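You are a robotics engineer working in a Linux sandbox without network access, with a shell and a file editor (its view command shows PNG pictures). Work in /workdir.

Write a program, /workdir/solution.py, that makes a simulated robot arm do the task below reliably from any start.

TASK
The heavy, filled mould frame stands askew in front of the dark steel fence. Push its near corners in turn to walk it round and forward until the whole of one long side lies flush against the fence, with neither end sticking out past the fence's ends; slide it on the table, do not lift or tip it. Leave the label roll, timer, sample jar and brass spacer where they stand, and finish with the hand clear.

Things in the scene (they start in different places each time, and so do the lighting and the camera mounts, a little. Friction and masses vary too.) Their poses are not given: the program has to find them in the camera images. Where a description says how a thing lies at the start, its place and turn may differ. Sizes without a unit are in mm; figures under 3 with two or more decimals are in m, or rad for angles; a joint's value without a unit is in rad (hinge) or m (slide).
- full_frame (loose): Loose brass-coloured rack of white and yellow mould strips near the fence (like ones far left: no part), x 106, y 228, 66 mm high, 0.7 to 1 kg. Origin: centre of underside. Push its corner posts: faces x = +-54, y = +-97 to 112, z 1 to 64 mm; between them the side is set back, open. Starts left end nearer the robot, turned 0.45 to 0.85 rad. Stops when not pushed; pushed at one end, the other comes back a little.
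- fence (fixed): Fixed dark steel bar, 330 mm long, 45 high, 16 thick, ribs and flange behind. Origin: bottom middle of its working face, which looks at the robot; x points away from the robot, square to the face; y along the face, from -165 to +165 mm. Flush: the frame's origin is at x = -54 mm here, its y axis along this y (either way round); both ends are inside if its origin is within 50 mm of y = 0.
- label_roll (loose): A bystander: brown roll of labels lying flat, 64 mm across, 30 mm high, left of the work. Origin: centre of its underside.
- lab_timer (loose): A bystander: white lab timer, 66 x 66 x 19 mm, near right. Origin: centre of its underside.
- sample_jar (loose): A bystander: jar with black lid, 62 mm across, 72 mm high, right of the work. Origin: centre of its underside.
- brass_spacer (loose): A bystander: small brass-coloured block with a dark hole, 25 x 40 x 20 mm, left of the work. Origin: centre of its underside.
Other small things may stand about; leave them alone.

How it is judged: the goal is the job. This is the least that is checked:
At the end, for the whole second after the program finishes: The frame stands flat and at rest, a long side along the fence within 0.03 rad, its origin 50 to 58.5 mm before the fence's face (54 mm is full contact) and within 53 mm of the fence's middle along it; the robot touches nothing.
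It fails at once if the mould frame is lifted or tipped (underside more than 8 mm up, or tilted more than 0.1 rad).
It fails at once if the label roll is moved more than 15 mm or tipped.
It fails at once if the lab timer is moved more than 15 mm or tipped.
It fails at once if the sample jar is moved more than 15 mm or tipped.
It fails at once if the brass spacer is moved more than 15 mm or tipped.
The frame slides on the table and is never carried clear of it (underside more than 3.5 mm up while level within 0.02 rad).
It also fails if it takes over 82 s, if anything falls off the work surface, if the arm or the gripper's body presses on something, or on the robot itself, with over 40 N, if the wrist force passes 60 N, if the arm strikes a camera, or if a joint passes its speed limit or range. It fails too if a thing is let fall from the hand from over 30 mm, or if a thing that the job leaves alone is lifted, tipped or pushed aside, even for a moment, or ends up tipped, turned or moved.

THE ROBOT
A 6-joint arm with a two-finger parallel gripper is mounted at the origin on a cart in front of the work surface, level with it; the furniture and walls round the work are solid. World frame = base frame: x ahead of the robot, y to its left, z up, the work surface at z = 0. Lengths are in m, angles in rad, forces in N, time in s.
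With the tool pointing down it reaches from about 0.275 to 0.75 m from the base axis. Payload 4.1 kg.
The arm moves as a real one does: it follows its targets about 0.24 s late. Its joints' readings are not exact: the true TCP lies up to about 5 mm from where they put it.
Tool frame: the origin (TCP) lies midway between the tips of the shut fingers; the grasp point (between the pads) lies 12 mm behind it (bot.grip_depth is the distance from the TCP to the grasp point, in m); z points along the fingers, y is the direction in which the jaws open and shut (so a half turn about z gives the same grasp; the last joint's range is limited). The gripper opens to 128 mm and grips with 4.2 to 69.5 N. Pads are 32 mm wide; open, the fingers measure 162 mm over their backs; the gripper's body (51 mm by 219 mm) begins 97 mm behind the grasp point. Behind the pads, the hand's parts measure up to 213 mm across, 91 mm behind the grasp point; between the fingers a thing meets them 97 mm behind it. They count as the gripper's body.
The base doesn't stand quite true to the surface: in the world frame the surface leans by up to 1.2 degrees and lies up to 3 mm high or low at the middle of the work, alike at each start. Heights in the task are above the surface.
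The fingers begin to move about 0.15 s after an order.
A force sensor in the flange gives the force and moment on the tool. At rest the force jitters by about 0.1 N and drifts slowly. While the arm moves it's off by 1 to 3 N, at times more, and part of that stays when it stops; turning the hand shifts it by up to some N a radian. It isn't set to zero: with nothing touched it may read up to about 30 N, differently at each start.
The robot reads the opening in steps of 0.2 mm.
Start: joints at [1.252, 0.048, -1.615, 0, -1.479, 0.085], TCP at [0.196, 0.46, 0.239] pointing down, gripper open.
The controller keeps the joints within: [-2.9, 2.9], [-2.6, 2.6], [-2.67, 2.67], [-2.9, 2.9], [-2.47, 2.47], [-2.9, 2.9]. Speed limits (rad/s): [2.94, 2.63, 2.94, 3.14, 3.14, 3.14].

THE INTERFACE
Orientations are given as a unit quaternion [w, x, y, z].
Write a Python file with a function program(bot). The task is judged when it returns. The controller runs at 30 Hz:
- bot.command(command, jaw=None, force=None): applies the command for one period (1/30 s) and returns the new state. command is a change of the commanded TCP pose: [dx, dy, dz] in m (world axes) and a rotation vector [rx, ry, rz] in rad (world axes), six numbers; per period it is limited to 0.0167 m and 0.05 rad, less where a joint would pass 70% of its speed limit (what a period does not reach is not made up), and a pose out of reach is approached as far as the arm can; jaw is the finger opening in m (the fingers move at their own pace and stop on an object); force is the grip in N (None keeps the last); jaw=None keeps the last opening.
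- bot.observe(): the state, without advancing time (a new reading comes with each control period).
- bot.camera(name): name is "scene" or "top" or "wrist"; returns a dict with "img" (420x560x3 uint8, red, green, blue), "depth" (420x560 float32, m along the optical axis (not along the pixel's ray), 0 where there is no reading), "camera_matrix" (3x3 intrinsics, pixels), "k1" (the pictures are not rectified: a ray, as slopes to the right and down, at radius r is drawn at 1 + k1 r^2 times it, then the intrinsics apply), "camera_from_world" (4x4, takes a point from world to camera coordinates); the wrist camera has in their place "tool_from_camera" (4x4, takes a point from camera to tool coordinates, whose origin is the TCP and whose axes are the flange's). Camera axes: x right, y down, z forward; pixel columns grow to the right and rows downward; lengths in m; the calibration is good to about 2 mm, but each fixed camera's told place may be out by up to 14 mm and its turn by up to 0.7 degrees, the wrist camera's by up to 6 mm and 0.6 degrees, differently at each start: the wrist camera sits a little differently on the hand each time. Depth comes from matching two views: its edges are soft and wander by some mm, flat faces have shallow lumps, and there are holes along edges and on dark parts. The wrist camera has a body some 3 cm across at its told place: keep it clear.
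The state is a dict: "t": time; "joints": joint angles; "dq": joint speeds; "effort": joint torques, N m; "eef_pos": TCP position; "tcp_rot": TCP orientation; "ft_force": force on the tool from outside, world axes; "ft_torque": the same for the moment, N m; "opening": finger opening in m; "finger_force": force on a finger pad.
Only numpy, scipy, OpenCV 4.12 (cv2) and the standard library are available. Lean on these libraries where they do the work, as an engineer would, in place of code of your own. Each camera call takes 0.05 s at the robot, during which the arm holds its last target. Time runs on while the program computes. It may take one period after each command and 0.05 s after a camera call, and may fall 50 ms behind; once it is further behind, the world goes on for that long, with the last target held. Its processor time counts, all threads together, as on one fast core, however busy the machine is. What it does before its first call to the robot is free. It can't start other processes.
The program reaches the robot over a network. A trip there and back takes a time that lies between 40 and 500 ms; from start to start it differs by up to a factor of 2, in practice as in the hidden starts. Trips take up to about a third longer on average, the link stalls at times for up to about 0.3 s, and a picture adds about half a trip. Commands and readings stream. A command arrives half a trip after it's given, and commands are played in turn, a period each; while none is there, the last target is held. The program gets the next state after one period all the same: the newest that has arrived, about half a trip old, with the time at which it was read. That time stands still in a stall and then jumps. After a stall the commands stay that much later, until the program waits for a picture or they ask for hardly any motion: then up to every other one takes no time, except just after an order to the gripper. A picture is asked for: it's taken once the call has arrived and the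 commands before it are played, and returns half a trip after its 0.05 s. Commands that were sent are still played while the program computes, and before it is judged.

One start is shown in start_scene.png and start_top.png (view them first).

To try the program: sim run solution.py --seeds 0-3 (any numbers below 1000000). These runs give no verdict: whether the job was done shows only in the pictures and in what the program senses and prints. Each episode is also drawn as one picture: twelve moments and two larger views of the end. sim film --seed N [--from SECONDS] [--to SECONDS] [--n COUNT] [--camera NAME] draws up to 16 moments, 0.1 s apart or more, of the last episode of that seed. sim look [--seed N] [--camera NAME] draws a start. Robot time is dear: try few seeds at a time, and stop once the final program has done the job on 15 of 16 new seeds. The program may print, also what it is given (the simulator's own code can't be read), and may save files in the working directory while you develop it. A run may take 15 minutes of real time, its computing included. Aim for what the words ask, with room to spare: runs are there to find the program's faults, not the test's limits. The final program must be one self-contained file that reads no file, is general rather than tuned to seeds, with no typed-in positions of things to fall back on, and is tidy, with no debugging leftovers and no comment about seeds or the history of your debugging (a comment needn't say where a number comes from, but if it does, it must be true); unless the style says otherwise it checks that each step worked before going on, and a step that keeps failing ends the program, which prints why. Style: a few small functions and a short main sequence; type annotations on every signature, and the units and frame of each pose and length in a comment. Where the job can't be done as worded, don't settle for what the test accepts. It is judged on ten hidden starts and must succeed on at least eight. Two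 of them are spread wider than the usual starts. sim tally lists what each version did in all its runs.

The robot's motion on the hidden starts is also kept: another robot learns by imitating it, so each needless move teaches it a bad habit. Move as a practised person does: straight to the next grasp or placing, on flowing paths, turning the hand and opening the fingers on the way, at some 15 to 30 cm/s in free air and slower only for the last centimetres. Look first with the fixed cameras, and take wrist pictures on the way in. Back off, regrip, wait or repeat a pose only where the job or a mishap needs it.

View /workdir/start_scene.png

View /workdir/start_top.png

```bash
cd /workdir; ls -la; sim --help; sim run --help; sim look --help; python3 -c "import matplotlib; print(1)"; nproc
```

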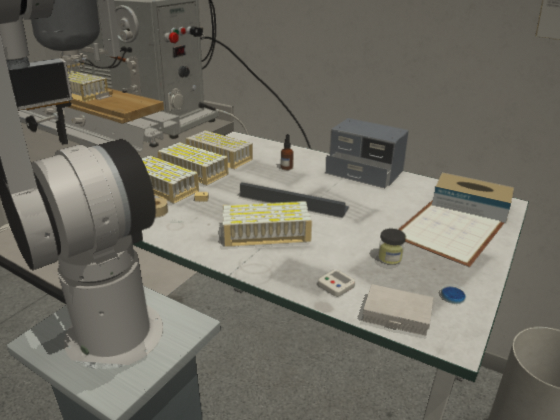

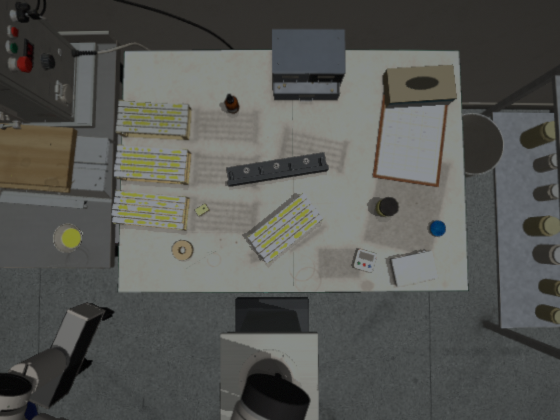

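```text
total 572
drwxr-xr-x  3 agent agent   4096 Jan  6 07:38 .
drwxr-xr-x 23 root  root    4096 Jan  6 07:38 ..
drwxr-xr-x  2 agent agent   4096 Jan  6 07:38 pics
-rw-r--r--  1 agent agent 305453 Jan  1  1970 start_scene.png
-rw-r--r--  1 agent agent 262507 Jan  1  1970 start_top.png
usage: sim [-h] {run,look,film,tally} ...

positional arguments:
  {run,look,film,tally}

options:
  -h, --help            show this help message and exit
usage: sim run [-h] [--seeds SEEDS] [--film] program

positional arguments:
  program

options:
  -h, --help     show this help message and exit
  --seeds SEEDS
  --film
usage: sim look [-h] [--seed SEED] [--camera CAMERA]

options:
  -h, --help       show this help message and exit
  --seed SEED
  --camera CAMERA
4
Traceback (most recent call last):
  File "<string>", line 1, in <module>
    import matplotlib; print(1)
    ^^^^^^^^^^^^^^^^^
ModuleNotFoundError: No module named 'matplotlib'
```

```bash
cd /workdir; mkdir -p data; cat > cap.py <<'E'
import pickle, numpy as np, os, time
def program(bot):
    d={n:bot.camera(n) for n in ("top","scene","wrist")}
    d['top2']=bot.camera("top")
    d['s']=bot.observe()
    n=len(os.listdir('data'))
    pickle.dump(d,open(f'data/c{time.time_ns()}.pkl','wb'))
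    print(d['s']); print([a for a in dir(bot) if a[0]!='_'])
    for n in ("top","scene","wrist"): print({k:v for k,v in d[n].items() if k not in('img','depth')})
E
sim run cap.py --seeds 0-5 | head -120; ls data pics
```

```text
seed 0: ran (1.74 s)
  peaks (forces smoothed over 0.04 s; joint_speed as a share of its limit): {'wrist_N': 0.02, 'joint_speed': 0.0}
  printed:
    {'t': 0.425, 'joints': array([ 1.25187459e+00,  4.81993708e-02, -1.61449201e+00,  7.60342764e-05,
           -1.47893409e+00,  8.48957807e-02]), 'dq': array([-0.00028675, -0.00122325, -0.00067322,  0.00147333,  0.00183285,
            0.00018348]), 'effort': array([-2.17117103e-01, -3.73315149e+01,  3.21567851e+01, -1.45249517e+00,
           -2.22581582e-02,  1.54404372e-02]), 'eef_pos': array([0.19645089, 0.45976125, 0.23849978]), 'tcp_rot': array([-1.95432426e-05,  8.34547205e-01,  5.50936440e-01, -3.63370750e-05]), 'ft_force': array([  4.2251397 ,   7.50821121, -12.53785435]), 'ft_torque': array([ 0.17249924, -0.24205083, -0.08882931]), 'finger_force': 0.0, 'opening': 0.12848199999999999}
    ['Unreachable', 'camera', 'command', 'grip_depth', 'observe']
    {'camera_matrix': array([[415.90467571,   0.        , 278.54461766],
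           [  0.        , 415.90467571, 208.59638569],
           [  0.        ,   0.        ,   1.        ]]), 'k1': -0.04159455330393426, 'camera_from_world': array([[-0.00303408, -0.99993009, -0.01142818, -0.02079837],
           [-0.9977158 ,  0.00379818, -0.06744451,  0.56556155],
           [ 0.06748321,  0.01119745, -0.99765757,  1.31665927],
           [ 0.        ,  0.        ,  0.        ,  1.        ]])}
    {'camera_matrix': array([[483.7689236 ,   0.        , 276.1902173 ],
           [  0.        , 483.7689236 , 212.15336194],
           [  0.        ,   0.        ,   1.        ]]), 'k1': -0.11377326948843167, 'camera_from_world': array([[ 0.50171664, -0.86368167, -0.04831541, -0.31792084],
           [-0.43616245, -0.20434415, -0.87635939,  0.25416092],
           [ 0.74702258,  0.46075745, -0.47922838,  0.97479585],
           [ 0.        ,  0.        ,  0.        ,  1.        ]])}
    {'camera_matrix': array([[319.89482851,   0.        , 274.88773827],
           [  0.        , 319.89482851, 210.47430076],
           [  0.        ,   0.        ,   1.        ]]), 'k1': 0.022389651055199272, 'tool_from_camera': array([[-3.46271373e-04, -9.69837853e-01, -2.43750732e-01,
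             7.52901392e-02],
           [ 9.99999434e-01, -9.05430758e-05, -1.06034174e-03,
            -1.47085761e-02],
           [ 1.00628961e-03, -2.43750962e-01,  9.69837335e-01,
            -1.93812518e-01],
           [ 0.00000000e+00,  0.00000000e+00,  0.00000000e+00,
             1.00000000e+00]])}
seed 1: ran (1.8 s)
  peaks (forces smoothed over 0.04 s; joint_speed as a share of its limit): {'wrist_N': 0.02, 'joint_speed': 0.0}
  printed:
    {'t': 0.475, 'joints': array([ 1.25188651e+00,  4.81960199e-02, -1.61452801e+00,  4.15310278e-05,
           -1.47891600e+00,  8.49296038e-02]), 'dq': array([ 0.00044672, -0.0016589 ,  0.00344232,  0.00114327, -0.00013799,
           -0.00059938]), 'effort': array([-2.62565638e-01, -3.72938917e+01,  3.21587381e+01, -1.40172457e+00,
            3.41120436e-02,  3.96332433e-02]), 'eef_pos': array([0.19645582, 0.45975144, 0.2384862 ]), 'tcp_rot': array([-1.54686686e-06,  8.34552367e-01,  5.50928621e-01, -3.14066632e-05]), 'ft_force': array([ 0.92495016, -7.7627121 , -3.38842185]), 'ft_torque': array([-0.06718125,  0.03404622, -0.10737314]), 'finger_force': 0.0, 'opening': 0.12848199999999999}
    ['Unreachable', 'camera', 'command', 'grip_depth', 'observe']
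    {'camera_matrix': array([[415.90467571,   0.        , 278.54461766],
           [  0.        , 415.90467571, 208.59638569],
           [  0.        ,   0.        ,   1.        ]]), 'k1': -0.04159455330393426, 'camera_from_world': array([[-0.01903884, -0.99974723, -0.01195843, -0.02032495],
           [-0.99886634,  0.01954128, -0.04340697,  0.52372792],
           [ 0.04362968,  0.01111845, -0.9989859 ,  1.3194517 ],
           [ 0.        ,  0.        ,  0.        ,  1.        ]])}
    {'camera_matrix': array([[483.7689236 ,   0.        , 276.1902173 ],
           [  0.        , 483.7689236 , 212.15336194],
           [  0.        ,   0.        ,   1.        ]]), 'k1': -0.11377326948843167, 'camera_from_world': array([[ 0.51669626, -0.85594567, -0.01954436, -0.31770896],
           [-0.41390742, -0.22974444, -0.88085081,  0.25894525],
           [ 0.74947023,  0.46322187, -0.47299036,  0.94675504],
           [ 0.        ,  0.        ,  0.        ,  1.        ]])}
    {'camera_matrix': array([[319.89482851,   0.        , 274.88773827],
           [  0.        , 319.89482851, 210.47430076],
           [  0.        ,   0.        ,   1.        ]]), 'k1': 0.022389651055199272, 'tool_from_camera': array([[-3.46271373e-04, -9.69837853e-01, -2.43750732e-01,
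             7.52898366e-02],
           [ 9.99999434e-01, -9.05430758e-05, -1.06034174e-03,
            -1.47054847e-02],
           [ 1.00628961e-03, -2.43750962e-01,  9.69837335e-01,
            -1.93809268e-01],
           [ 0.00000000e+00,  0.00000000e+00,  0.00000000e+00,
             1.00000000e+00]])}
seed 2: ran (1.87 s)
  peaks (forces smoothed over 0.04 s; joint_speed as a share of its limit): {'wrist_N': 0.02, 'joint_speed': 0.0}
  printed:
    {'t': 0.5417, 'joints': array([ 1.25192170e+00,  4.82097209e-02, -1.61452479e+00,  8.19106934e-05,
           -1.47892864e+00,  8.49200301e-02]), 'dq': array([ 5.91523135e-04, -3.79848250e-05, -6.95126842e-04, -3.84053431e-04,
            1.14123101e-03, -8.57190671e-04]), 'effort': array([-1.96889106e-01, -3.73361628e+01,  3.21528740e+01, -1.46468780e+00,
           -4.66567888e-03,  7.57816481e-02]), 'eef_pos': array([0.19642289, 0.4597587 , 0.23847851]), 'tcp_rot': array([-1.01608533e-05,  8.34541057e-01,  5.50945751e-01, -5.29381118e-05]), 'ft_force': array([ -0.32316442,  -2.74210151, -11.03773792]), 'ft_torque': array([ 0.11260976,  0.13533663, -0.03307973]), 'finger_force': 0.0, 'opening': 0.12848199999999999}
    ['Unreachable', 'camera', 'command', 'grip_depth', 'observe']
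    {'camera_matrix': array([[415.90467571,   0.        , 278.54461766],
           [  0.        , 415.90467571, 208.59638569],
           [  0.        ,   0.        ,   1.        ]]), 'k1': -0.04159455330393426, 'camera_from_world': array([[-0.03071643, -0.99934024, -0.01938021, -0.01620495],
           [-0.99715651,  0.03197268, -0.06823958,  0.55323497],
           [ 0.06881419,  0.01722903, -0.99748071,  1.34424978],
           [ 0.        ,  0.        ,  0.        ,  1.        ]])}
    {'camera_matrix': array([[483.7689236 ,   0.        , 276.1902173 ],
           [  0.        , 483.7689236 , 212.15336194],
           [  0.        ,   0.        ,   1.        ]]), 'k1': -0.11377326948843167, 'camera_from_world': array([[ 0.51694085, -0.85586552, -0.0163209 , -0.31828113],
           [-0.41743601, -0.23539335, -0.87768853,  0.24188051],
           [ 0.74734151,  0.46052599, -0.47895353,  0.97754485],
           [ 0.        ,  0.        ,  0.        ,  1.        ]])}
    {'camera_matrix': array([[319.89482851,   0.        , 274.88773827],
           [  0.        , 319.89482851, 210.47430076],
           [  0.        ,   0.        ,   1.        ]]), 'k1': 0.022389651055199272, 'tool_from_camera': array([[-3.46271373e-04, -9.69837853e-01, -2.43750732e-01,
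             7.52948668e-02],
           [ 9.99999434e-01, -9.05430758e-05, -1.06034174e-03,
            -1.46981129e-02],
           [ 1.00628961e-03, -2.43750962e-01,  9.69837335e-01,
            -1.93807366e-01],
           [ 0.00000000e+00,  0.00000000e+00,  0.00000000e+00,
             1.00000000e+00]])}
seed 3: ran (1.74 s)
  peaks (forces smoothed over 0.04 s; joint_speed as a share of its limit): {'wrist_N': 0.02, 'joint_speed': 0.0}
  printed:
    {'t': 0.425, 'joints': array([ 1.25190245e+00,  4.82067536e-02, -1.61450044e+00,  9.34894128e-05,
           -1.47894880e+00,  8.49014978e-02]), 'dq': array([-0.0019845 , -0.00045218, -0.00067503,  0.00180807, -0.00226574,
           -0.00228364]), 'effort': array([-1.85537657e-01, -3.73739194e+01,  3.21908251e+01, -1.43191997e+00,
            1.46069802e-02, -3.35333801e-02]), 'eef_pos': array([0.19642829, 0.45975914, 0.23849101]), 'tcp_rot': array([-1.69045230e-05,  8.34541546e-01,  5.50945010e-01, -5.37016281e-05]), 'ft_force': array([3.70957406, 0.53962193, 0.77328181]), 'ft_torque': array([ 0.01849791, -0.05259239, -0.02913938]), 'finger_force': 0.0, 'opening': 0.12848199999999999}
    ['Unreachable', 'camera', 'command', 'grip_depth', 'observe']
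    {'camera_matrix': array([[415.90467571,   0.        , 278.54461766],
           [  0.        , 415.90467571, 208.59638569],
           [  0.        ,   0.        ,   1.        ]]), 'k1': -0.04159455330393426, 'camera_from_world': array([[-0.01222048, -0.9998637 , -0.01110176, -0.03587351],
           [-0.99861451,  0.01277201, -0.05104836,  0.5430268 ],
           [ 0.0511832 ,  0.01046255, -0.99863448,  1.34597383],
           [ 0.        ,  0.        ,  0.        ,  1.        ]])}
    {'camera_matrix': array([[483.7689236 ,   0.        , 276.1902173 ],
           [  0.        , 483.7689236 , 212.15336194],
           [  0.        ,   0.        ,   1.        ]]), 'k1': -0.11377326948843167, 'camera_from_world': array([[ 0.54156682, -0.8405514 ,  0.01336846, -0.31206509],
           [-0.39430104, -0.26802834, -0.87902645,  0.24456859],
           [ 0.74245004,  0.47078036, -0.47658555,  0.9674914 ],
           [ 0.        ,  0.        ,  0.        ,  1.        ]])}
    {'camera_matrix': array([[319.89482851,   0.        , 274.88773827],
           [  0.        , 319.89482851, 210.47430076],
           [  0.        ,   0.        ,   1.        ]]), 'k1': 0.022389651055199272, 'tool_from_camera': array([[-3.46271373e-04, -9.69837853e-01, -2.43750732e-01,
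             7.52909756e-02],
           [ 9.99999434e-01, -9.05430758e-05, -1.06034174e-03,
            -1.47053171e-02],
           [ 1.00628961e-03, -2.43750962e-01,  9.69837335e-01,
            -1.93810289e-01],
           [ 0.00000000e+00,  0.00000000e+00,  0.00000000e+00,
             1.00000000e+00]])}
data:
c1799221141608639793.pkl
c1799221141697495258.pkl
c1799221141736648285.pkl
c1799221141747595965.pkl
c1799221144507691530.pkl
c1799221144595214145.pkl

pics:
```

```bash
cd /workdir; cat > viz.py <<'E'
import pickle,glob,numpy as np,cv2
def cloud(c,T=None):
    K=c['camera_matrix'];h,w=c['depth'].shape
    uv=np.stack(np.meshgrid(np.arange(w),np.arange(h)),-1).reshape(-1,1,2).astype(np.float64)
    r=cv2.undistortPoints(uv,K,np.array([c['k1'],0,0,0])).reshape(h,w,2)
    P=np.dstack([r,np.ones((h,w))])*c['depth'][...,None]
    if T is None:T=np.linalg.inv(c['camera_from_world'])
    return P@T[:3,:3].T+T[:3,3]
if __name__=='__main__':
    rows=[]
    for f in sorted(glob.glob('data/c*.pkl')):
        d=pickle.load(open(f,'rb'));c=d['top'];P=cloud(c)
        z=cv2.applyColorMap(np.clip((P[...,2]+.02)/.11*255,0,255).astype(np.uint8),cv2.COLORMAP_TURBO);z[c['depth']==0]=0
        s=np.s_[110:310,150:410]
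        rows.append(cv2.resize(np.vstack([c['img'][...,::-1][s],z[s]]),None,fx=2.3,fy=2.3,interpolation=cv2.INTER_CUBIC))
    cv2.imwrite('a.png',np.hstack(rows[:3]));cv2.imwrite('b.png',np.hstack(rows[3:]))
    c=d['scene'];P=cloud(c)
    z=cv2.applyColorMap(np.clip((P[...,2]+.02)/.11*255,0,255).astype(np.uint8),cv2.COLORMAP_TURBO);z[c['depth']==0]=0
    s=np.s_[150:320,130:430]
    cv2.imwrite('c.png',np.hstack([cv2.resize(np.vstack([c['img'][...,::-1][s],z[s]]),None,fx=3,fy=3,interpolation=cv2.INTER_CUBIC),cv2.resize(d['wrist']['img'][...,::-1],(800,1020))]))
E
python3 viz.py
```

View /workdir/a.png

View /workdir/b.png

View /workdir/c.png

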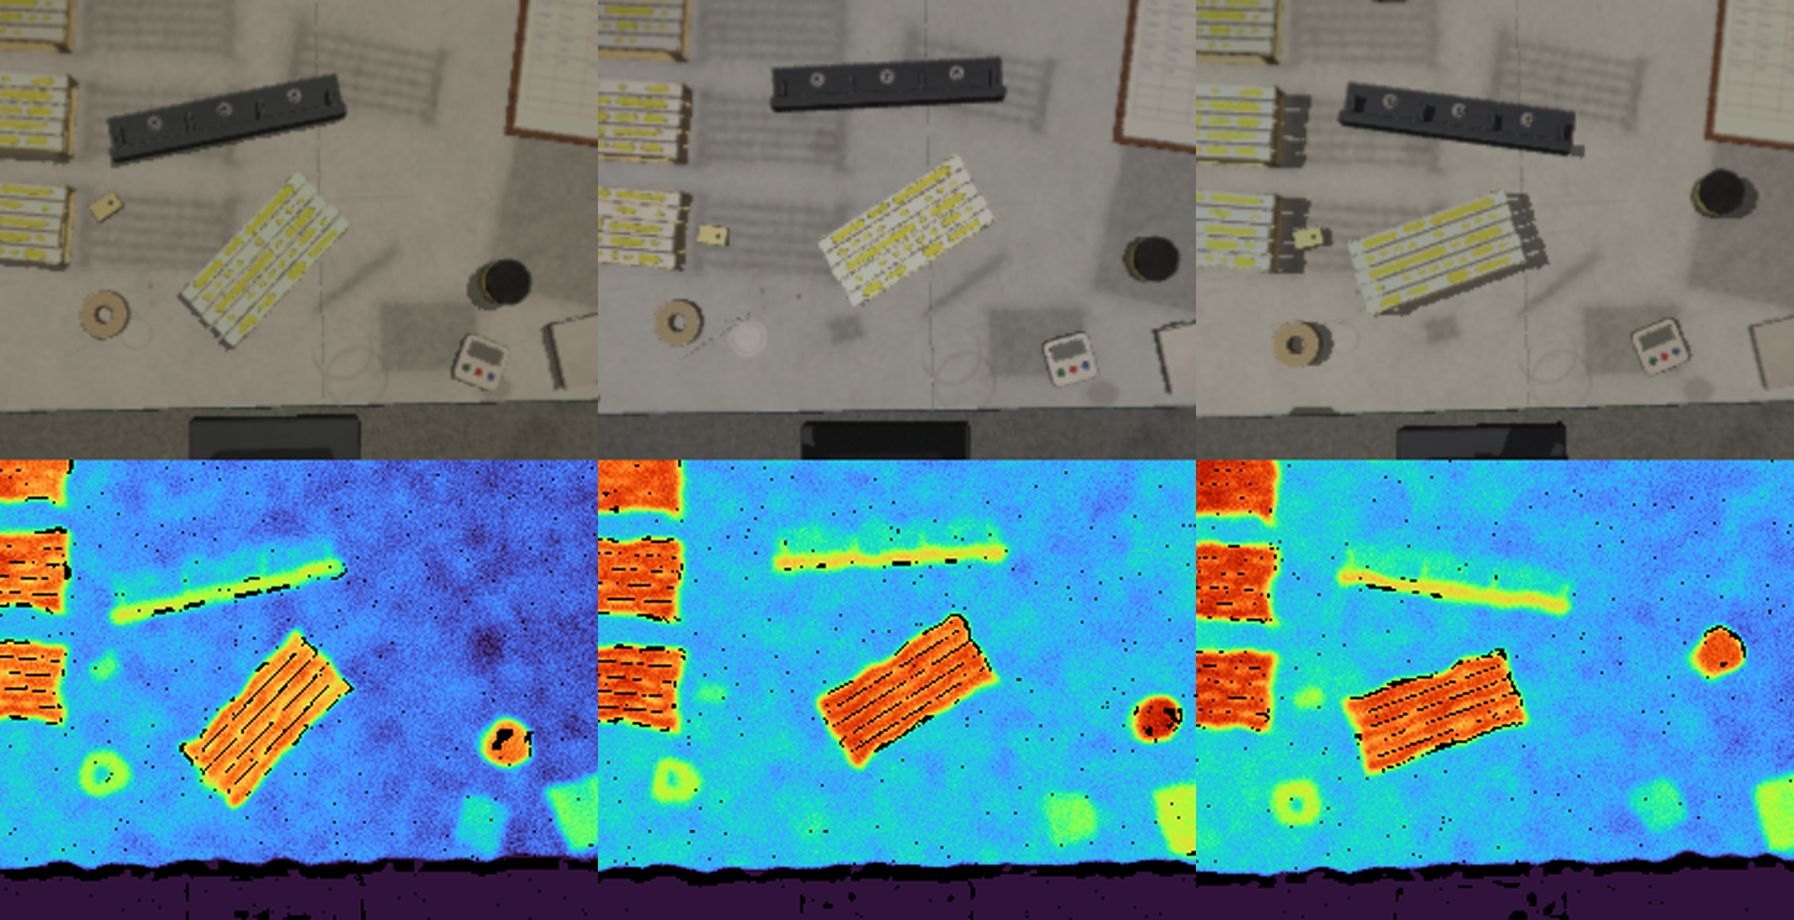

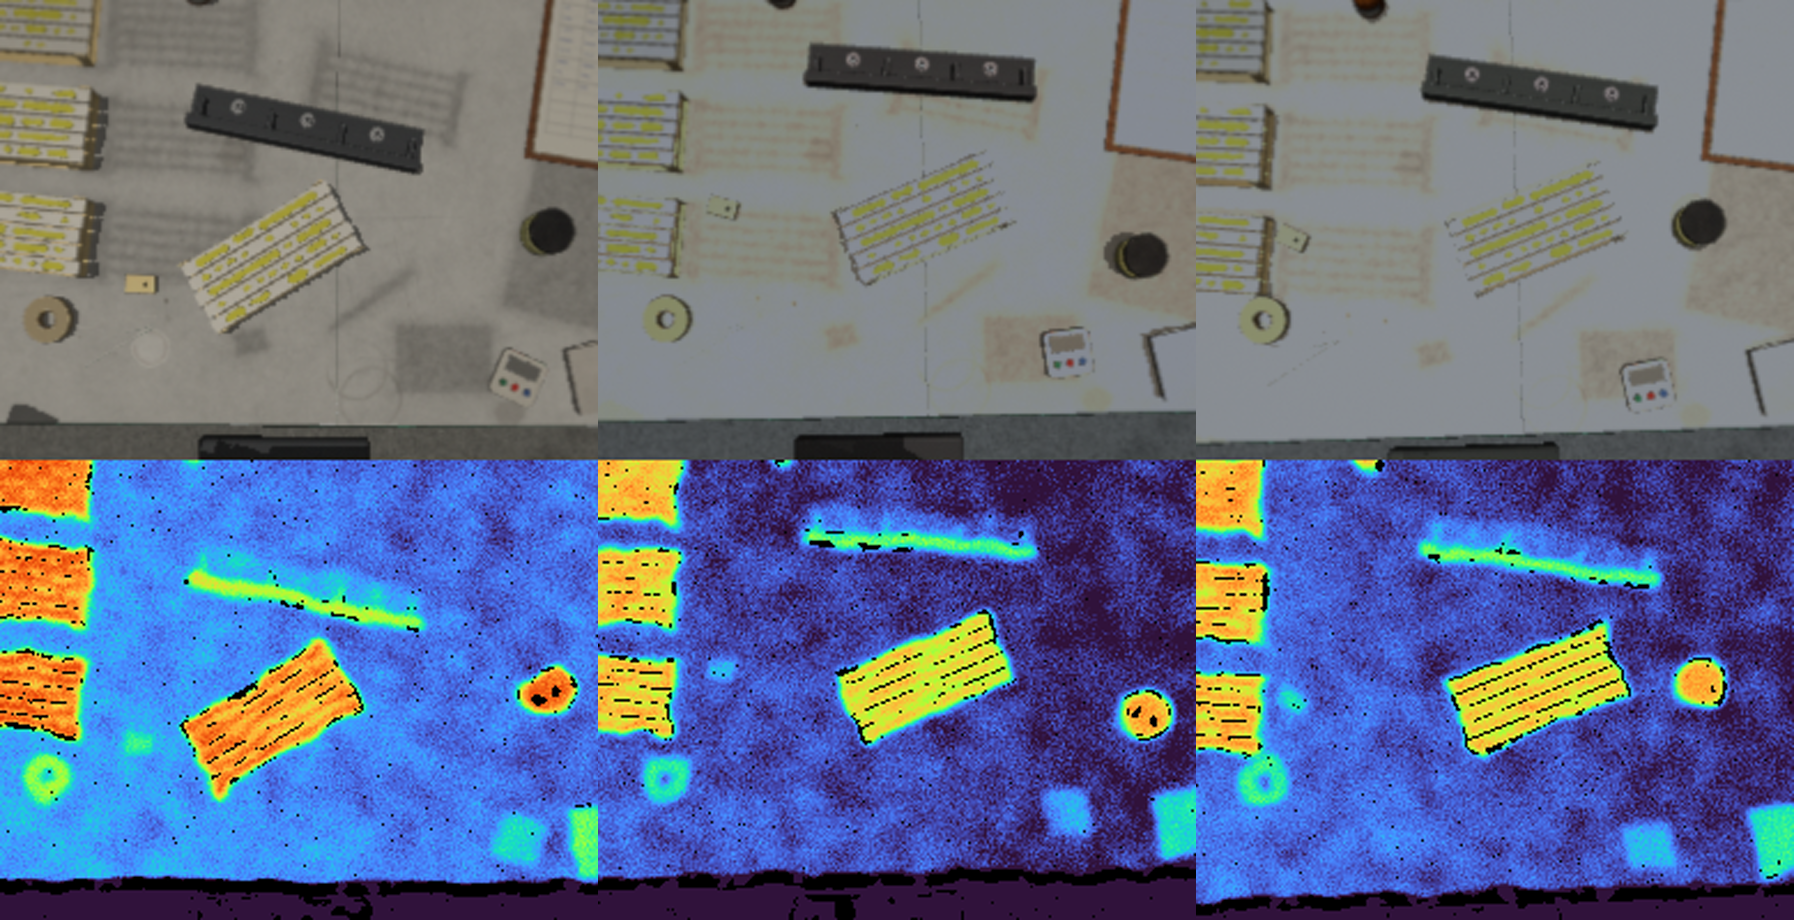

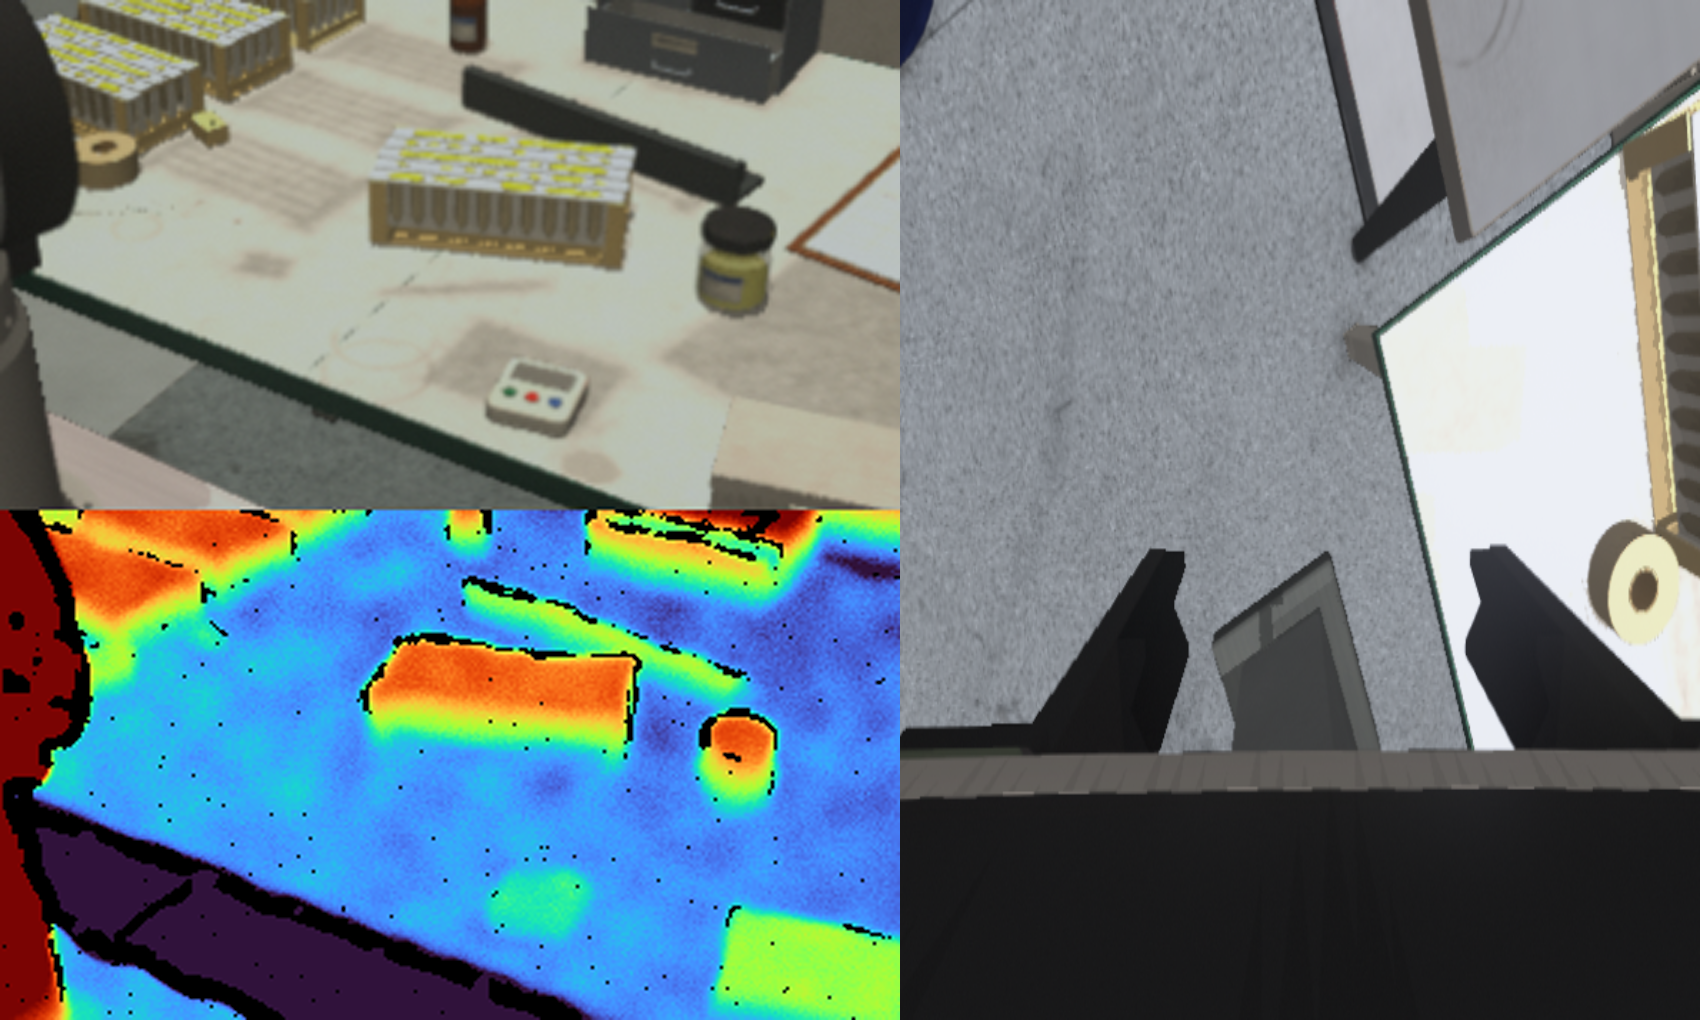

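```bash
cd /workdir; cat > per0.py <<'E'
import numpy as np,cv2,pickle,glob
from viz import cloud
from scipy import ndimage
def plane(P,ok):
    Q=P[ok&(abs(P[...,2])<.04)&(np.hypot(P[...,0]-.55,P[...,1])<.35)][::5]
    A=np.c_[Q[:,:2],np.ones(len(Q))];c=np.array([0,0,np.median(Q[:,2])])
    for t in(.015,.008,.005,.005):
        k=abs(Q[:,2]-A@c)<t;c=np.linalg.lstsq(A[k],Q[k,2],rcond=None)[0]
    return c
def blobs(P,m):
    m2=cv2.morphologyEx(m.astype(np.uint8),cv2.MORPH_CLOSE,np.ones((3,3)))
    L,n=ndimage.label(m2)
    for i in range(1,n+1):
        Q=P[(L==i)&m][:,:2]
        if len(Q)<100: continue
        c=Q.mean(0);w,V=np.linalg.eigh(np.cov(Q.T));u=V[:,1]*np.sign(V[1,1])
        yield c,np.arctan2(-u[0],u[1]),np.sqrt(12*w)
def top(c):
    P=cloud(c);ok=c['depth']>0;pl=plane(P,ok);h=P[...,2]-P[...,:2]@pl[:2]-pl[2]
    fe=min(blobs(P,ok&(h>.028)&(h<.056)),key=lambda b:abs(b[2]-[.016,.33]).sum())
    fr=min((b for b in blobs(P,ok&(h>.05)&(h<.08)) if abs(b[2]-[.106,.228]).max()<.03),key=lambda b:np.linalg.norm(b[0]-fe[0]))
    return pl,fe,fr
if __name__=='__main__':
  np.set_printoptions(precision=4,suppress=True)
  for f in sorted(glob.glob('data/c*.pkl')):
    d=pickle.load(open(f,'rb'))
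    for k in('top','top2'):
        pl,fe,fr=top(d[k]);a=fe[1];R=np.array([[np.cos(a),np.sin(a)],[-np.sin(a),np.cos(a)]])
        print(pl,fe[0],round(fe[1],3),fe[2],fr[0],round(fr[1],3),fr[2],'rel',R@(fr[0]-fe[0])+[.008,0],round(fr[1]-a,3))
    c=d['scene'];print('   scene',plane(cloud(c),c['depth']>0))
    w=d['wrist']['depth'];print('   wrist min',w[w>0].min())
E
python3 per0.py
```

```text
[-0.0066  0.0221  0.0031] [0.6579 0.0587] 0.207 [0.0188 0.33  ] [0.4803 0.0106] 0.826 [0.0957 0.2182] rel [-0.1757 -0.0105] 0.619
[-0.0076  0.0227  0.0035] [0.6581 0.0588] 0.207 [0.0189 0.3316] [0.4815 0.0096] 0.824 [0.0967 0.2205] rel [-0.1749 -0.0118] 0.616
   scene [-0.006   0.0203  0.0043]
   wrist min 0.059333935
[-0.0082  0.0021  0.0125] [ 0.7241 -0.0367] 0.036 [0.0193 0.331 ] [ 0.538  -0.0578] 0.554 [0.0951 0.2257] rel [-0.1787 -0.0144] 0.517
[-0.0085  0.0035  0.013 ] [ 0.7235 -0.0359] 0.041 [0.0212 0.327 ] [ 0.5362 -0.0584] 0.58 [0.0949 0.2187] rel [-0.1801 -0.0148] 0.538
   scene [ 0.0022  0.0068 -0.0026]
   wrist min 0.055237196
[-0.0019  0.017   0.0086] [0.6886 0.0096] -0.166 [0.0188 0.3191] [0.5206 0.0443] 0.284 [0.0969 0.2183] rel [-0.1634  0.0065] 0.45
[-0.0011  0.0164  0.008 ] [0.6895 0.0125] -0.161 [0.0207 0.315 ] [0.5192 0.0448] 0.295 [0.0968 0.2176] rel [-0.1652  0.0046] 0.456
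   scene [-0.0023  0.0283  0.0016]
   wrist min 0.061598375
[-0.0071  0.0149  0.0028] [ 0.6863 -0.0293] -0.204 [0.0199 0.3312] [0.5254 0.0104] 0.546 [0.0981 0.2253] rel [-0.1576  0.0062] 0.751
[-0.0063  0.0145  0.0024] [ 0.6863 -0.0291] -0.209 [0.0193 0.3351] [0.5243 0.0098] 0.53 [0.0971 0.2245] rel [-0.1585  0.0043] 0.739
   scene [-0.0119  0.0253  0.0136]
   wrist min 0.060180176
[-0.0084  0.0113 -0.008 ] [ 0.757  -0.0826] -0.092 [0.0224 0.3167] [ 0.5626 -0.0802] 0.398 [0.0964 0.2202] rel [-0.1858 -0.0155] 0.49
[-0.0076  0.0101 -0.0084] [ 0.7568 -0.0744] -0.092 [0.0214 0.3112] [ 0.5627 -0.0794] 0.395 [0.0955 0.2211] rel [-0.1848 -0.0228] 0.487
   scene [-0.0102  0.0076  0.0022]
   wrist min 0.05135671
[-0.0079  0.0149 -0.0057] [ 0.7296 -0.1127] -0.174 [0.0212 0.3309] [ 0.5548 -0.1016] 0.33 [0.0973 0.2166] rel [-0.1661 -0.0194] 0.504
[-0.0085  0.0138 -0.0052] [ 0.7312 -0.1071] -0.174 [0.0224 0.3209] [ 0.5554 -0.1023] 0.325 [0.0981 0.2222] rel [-0.166  -0.0257] 0.499
   scene [-0.0128  0.0112  0.0091]
   wrist min 0.05401622
```

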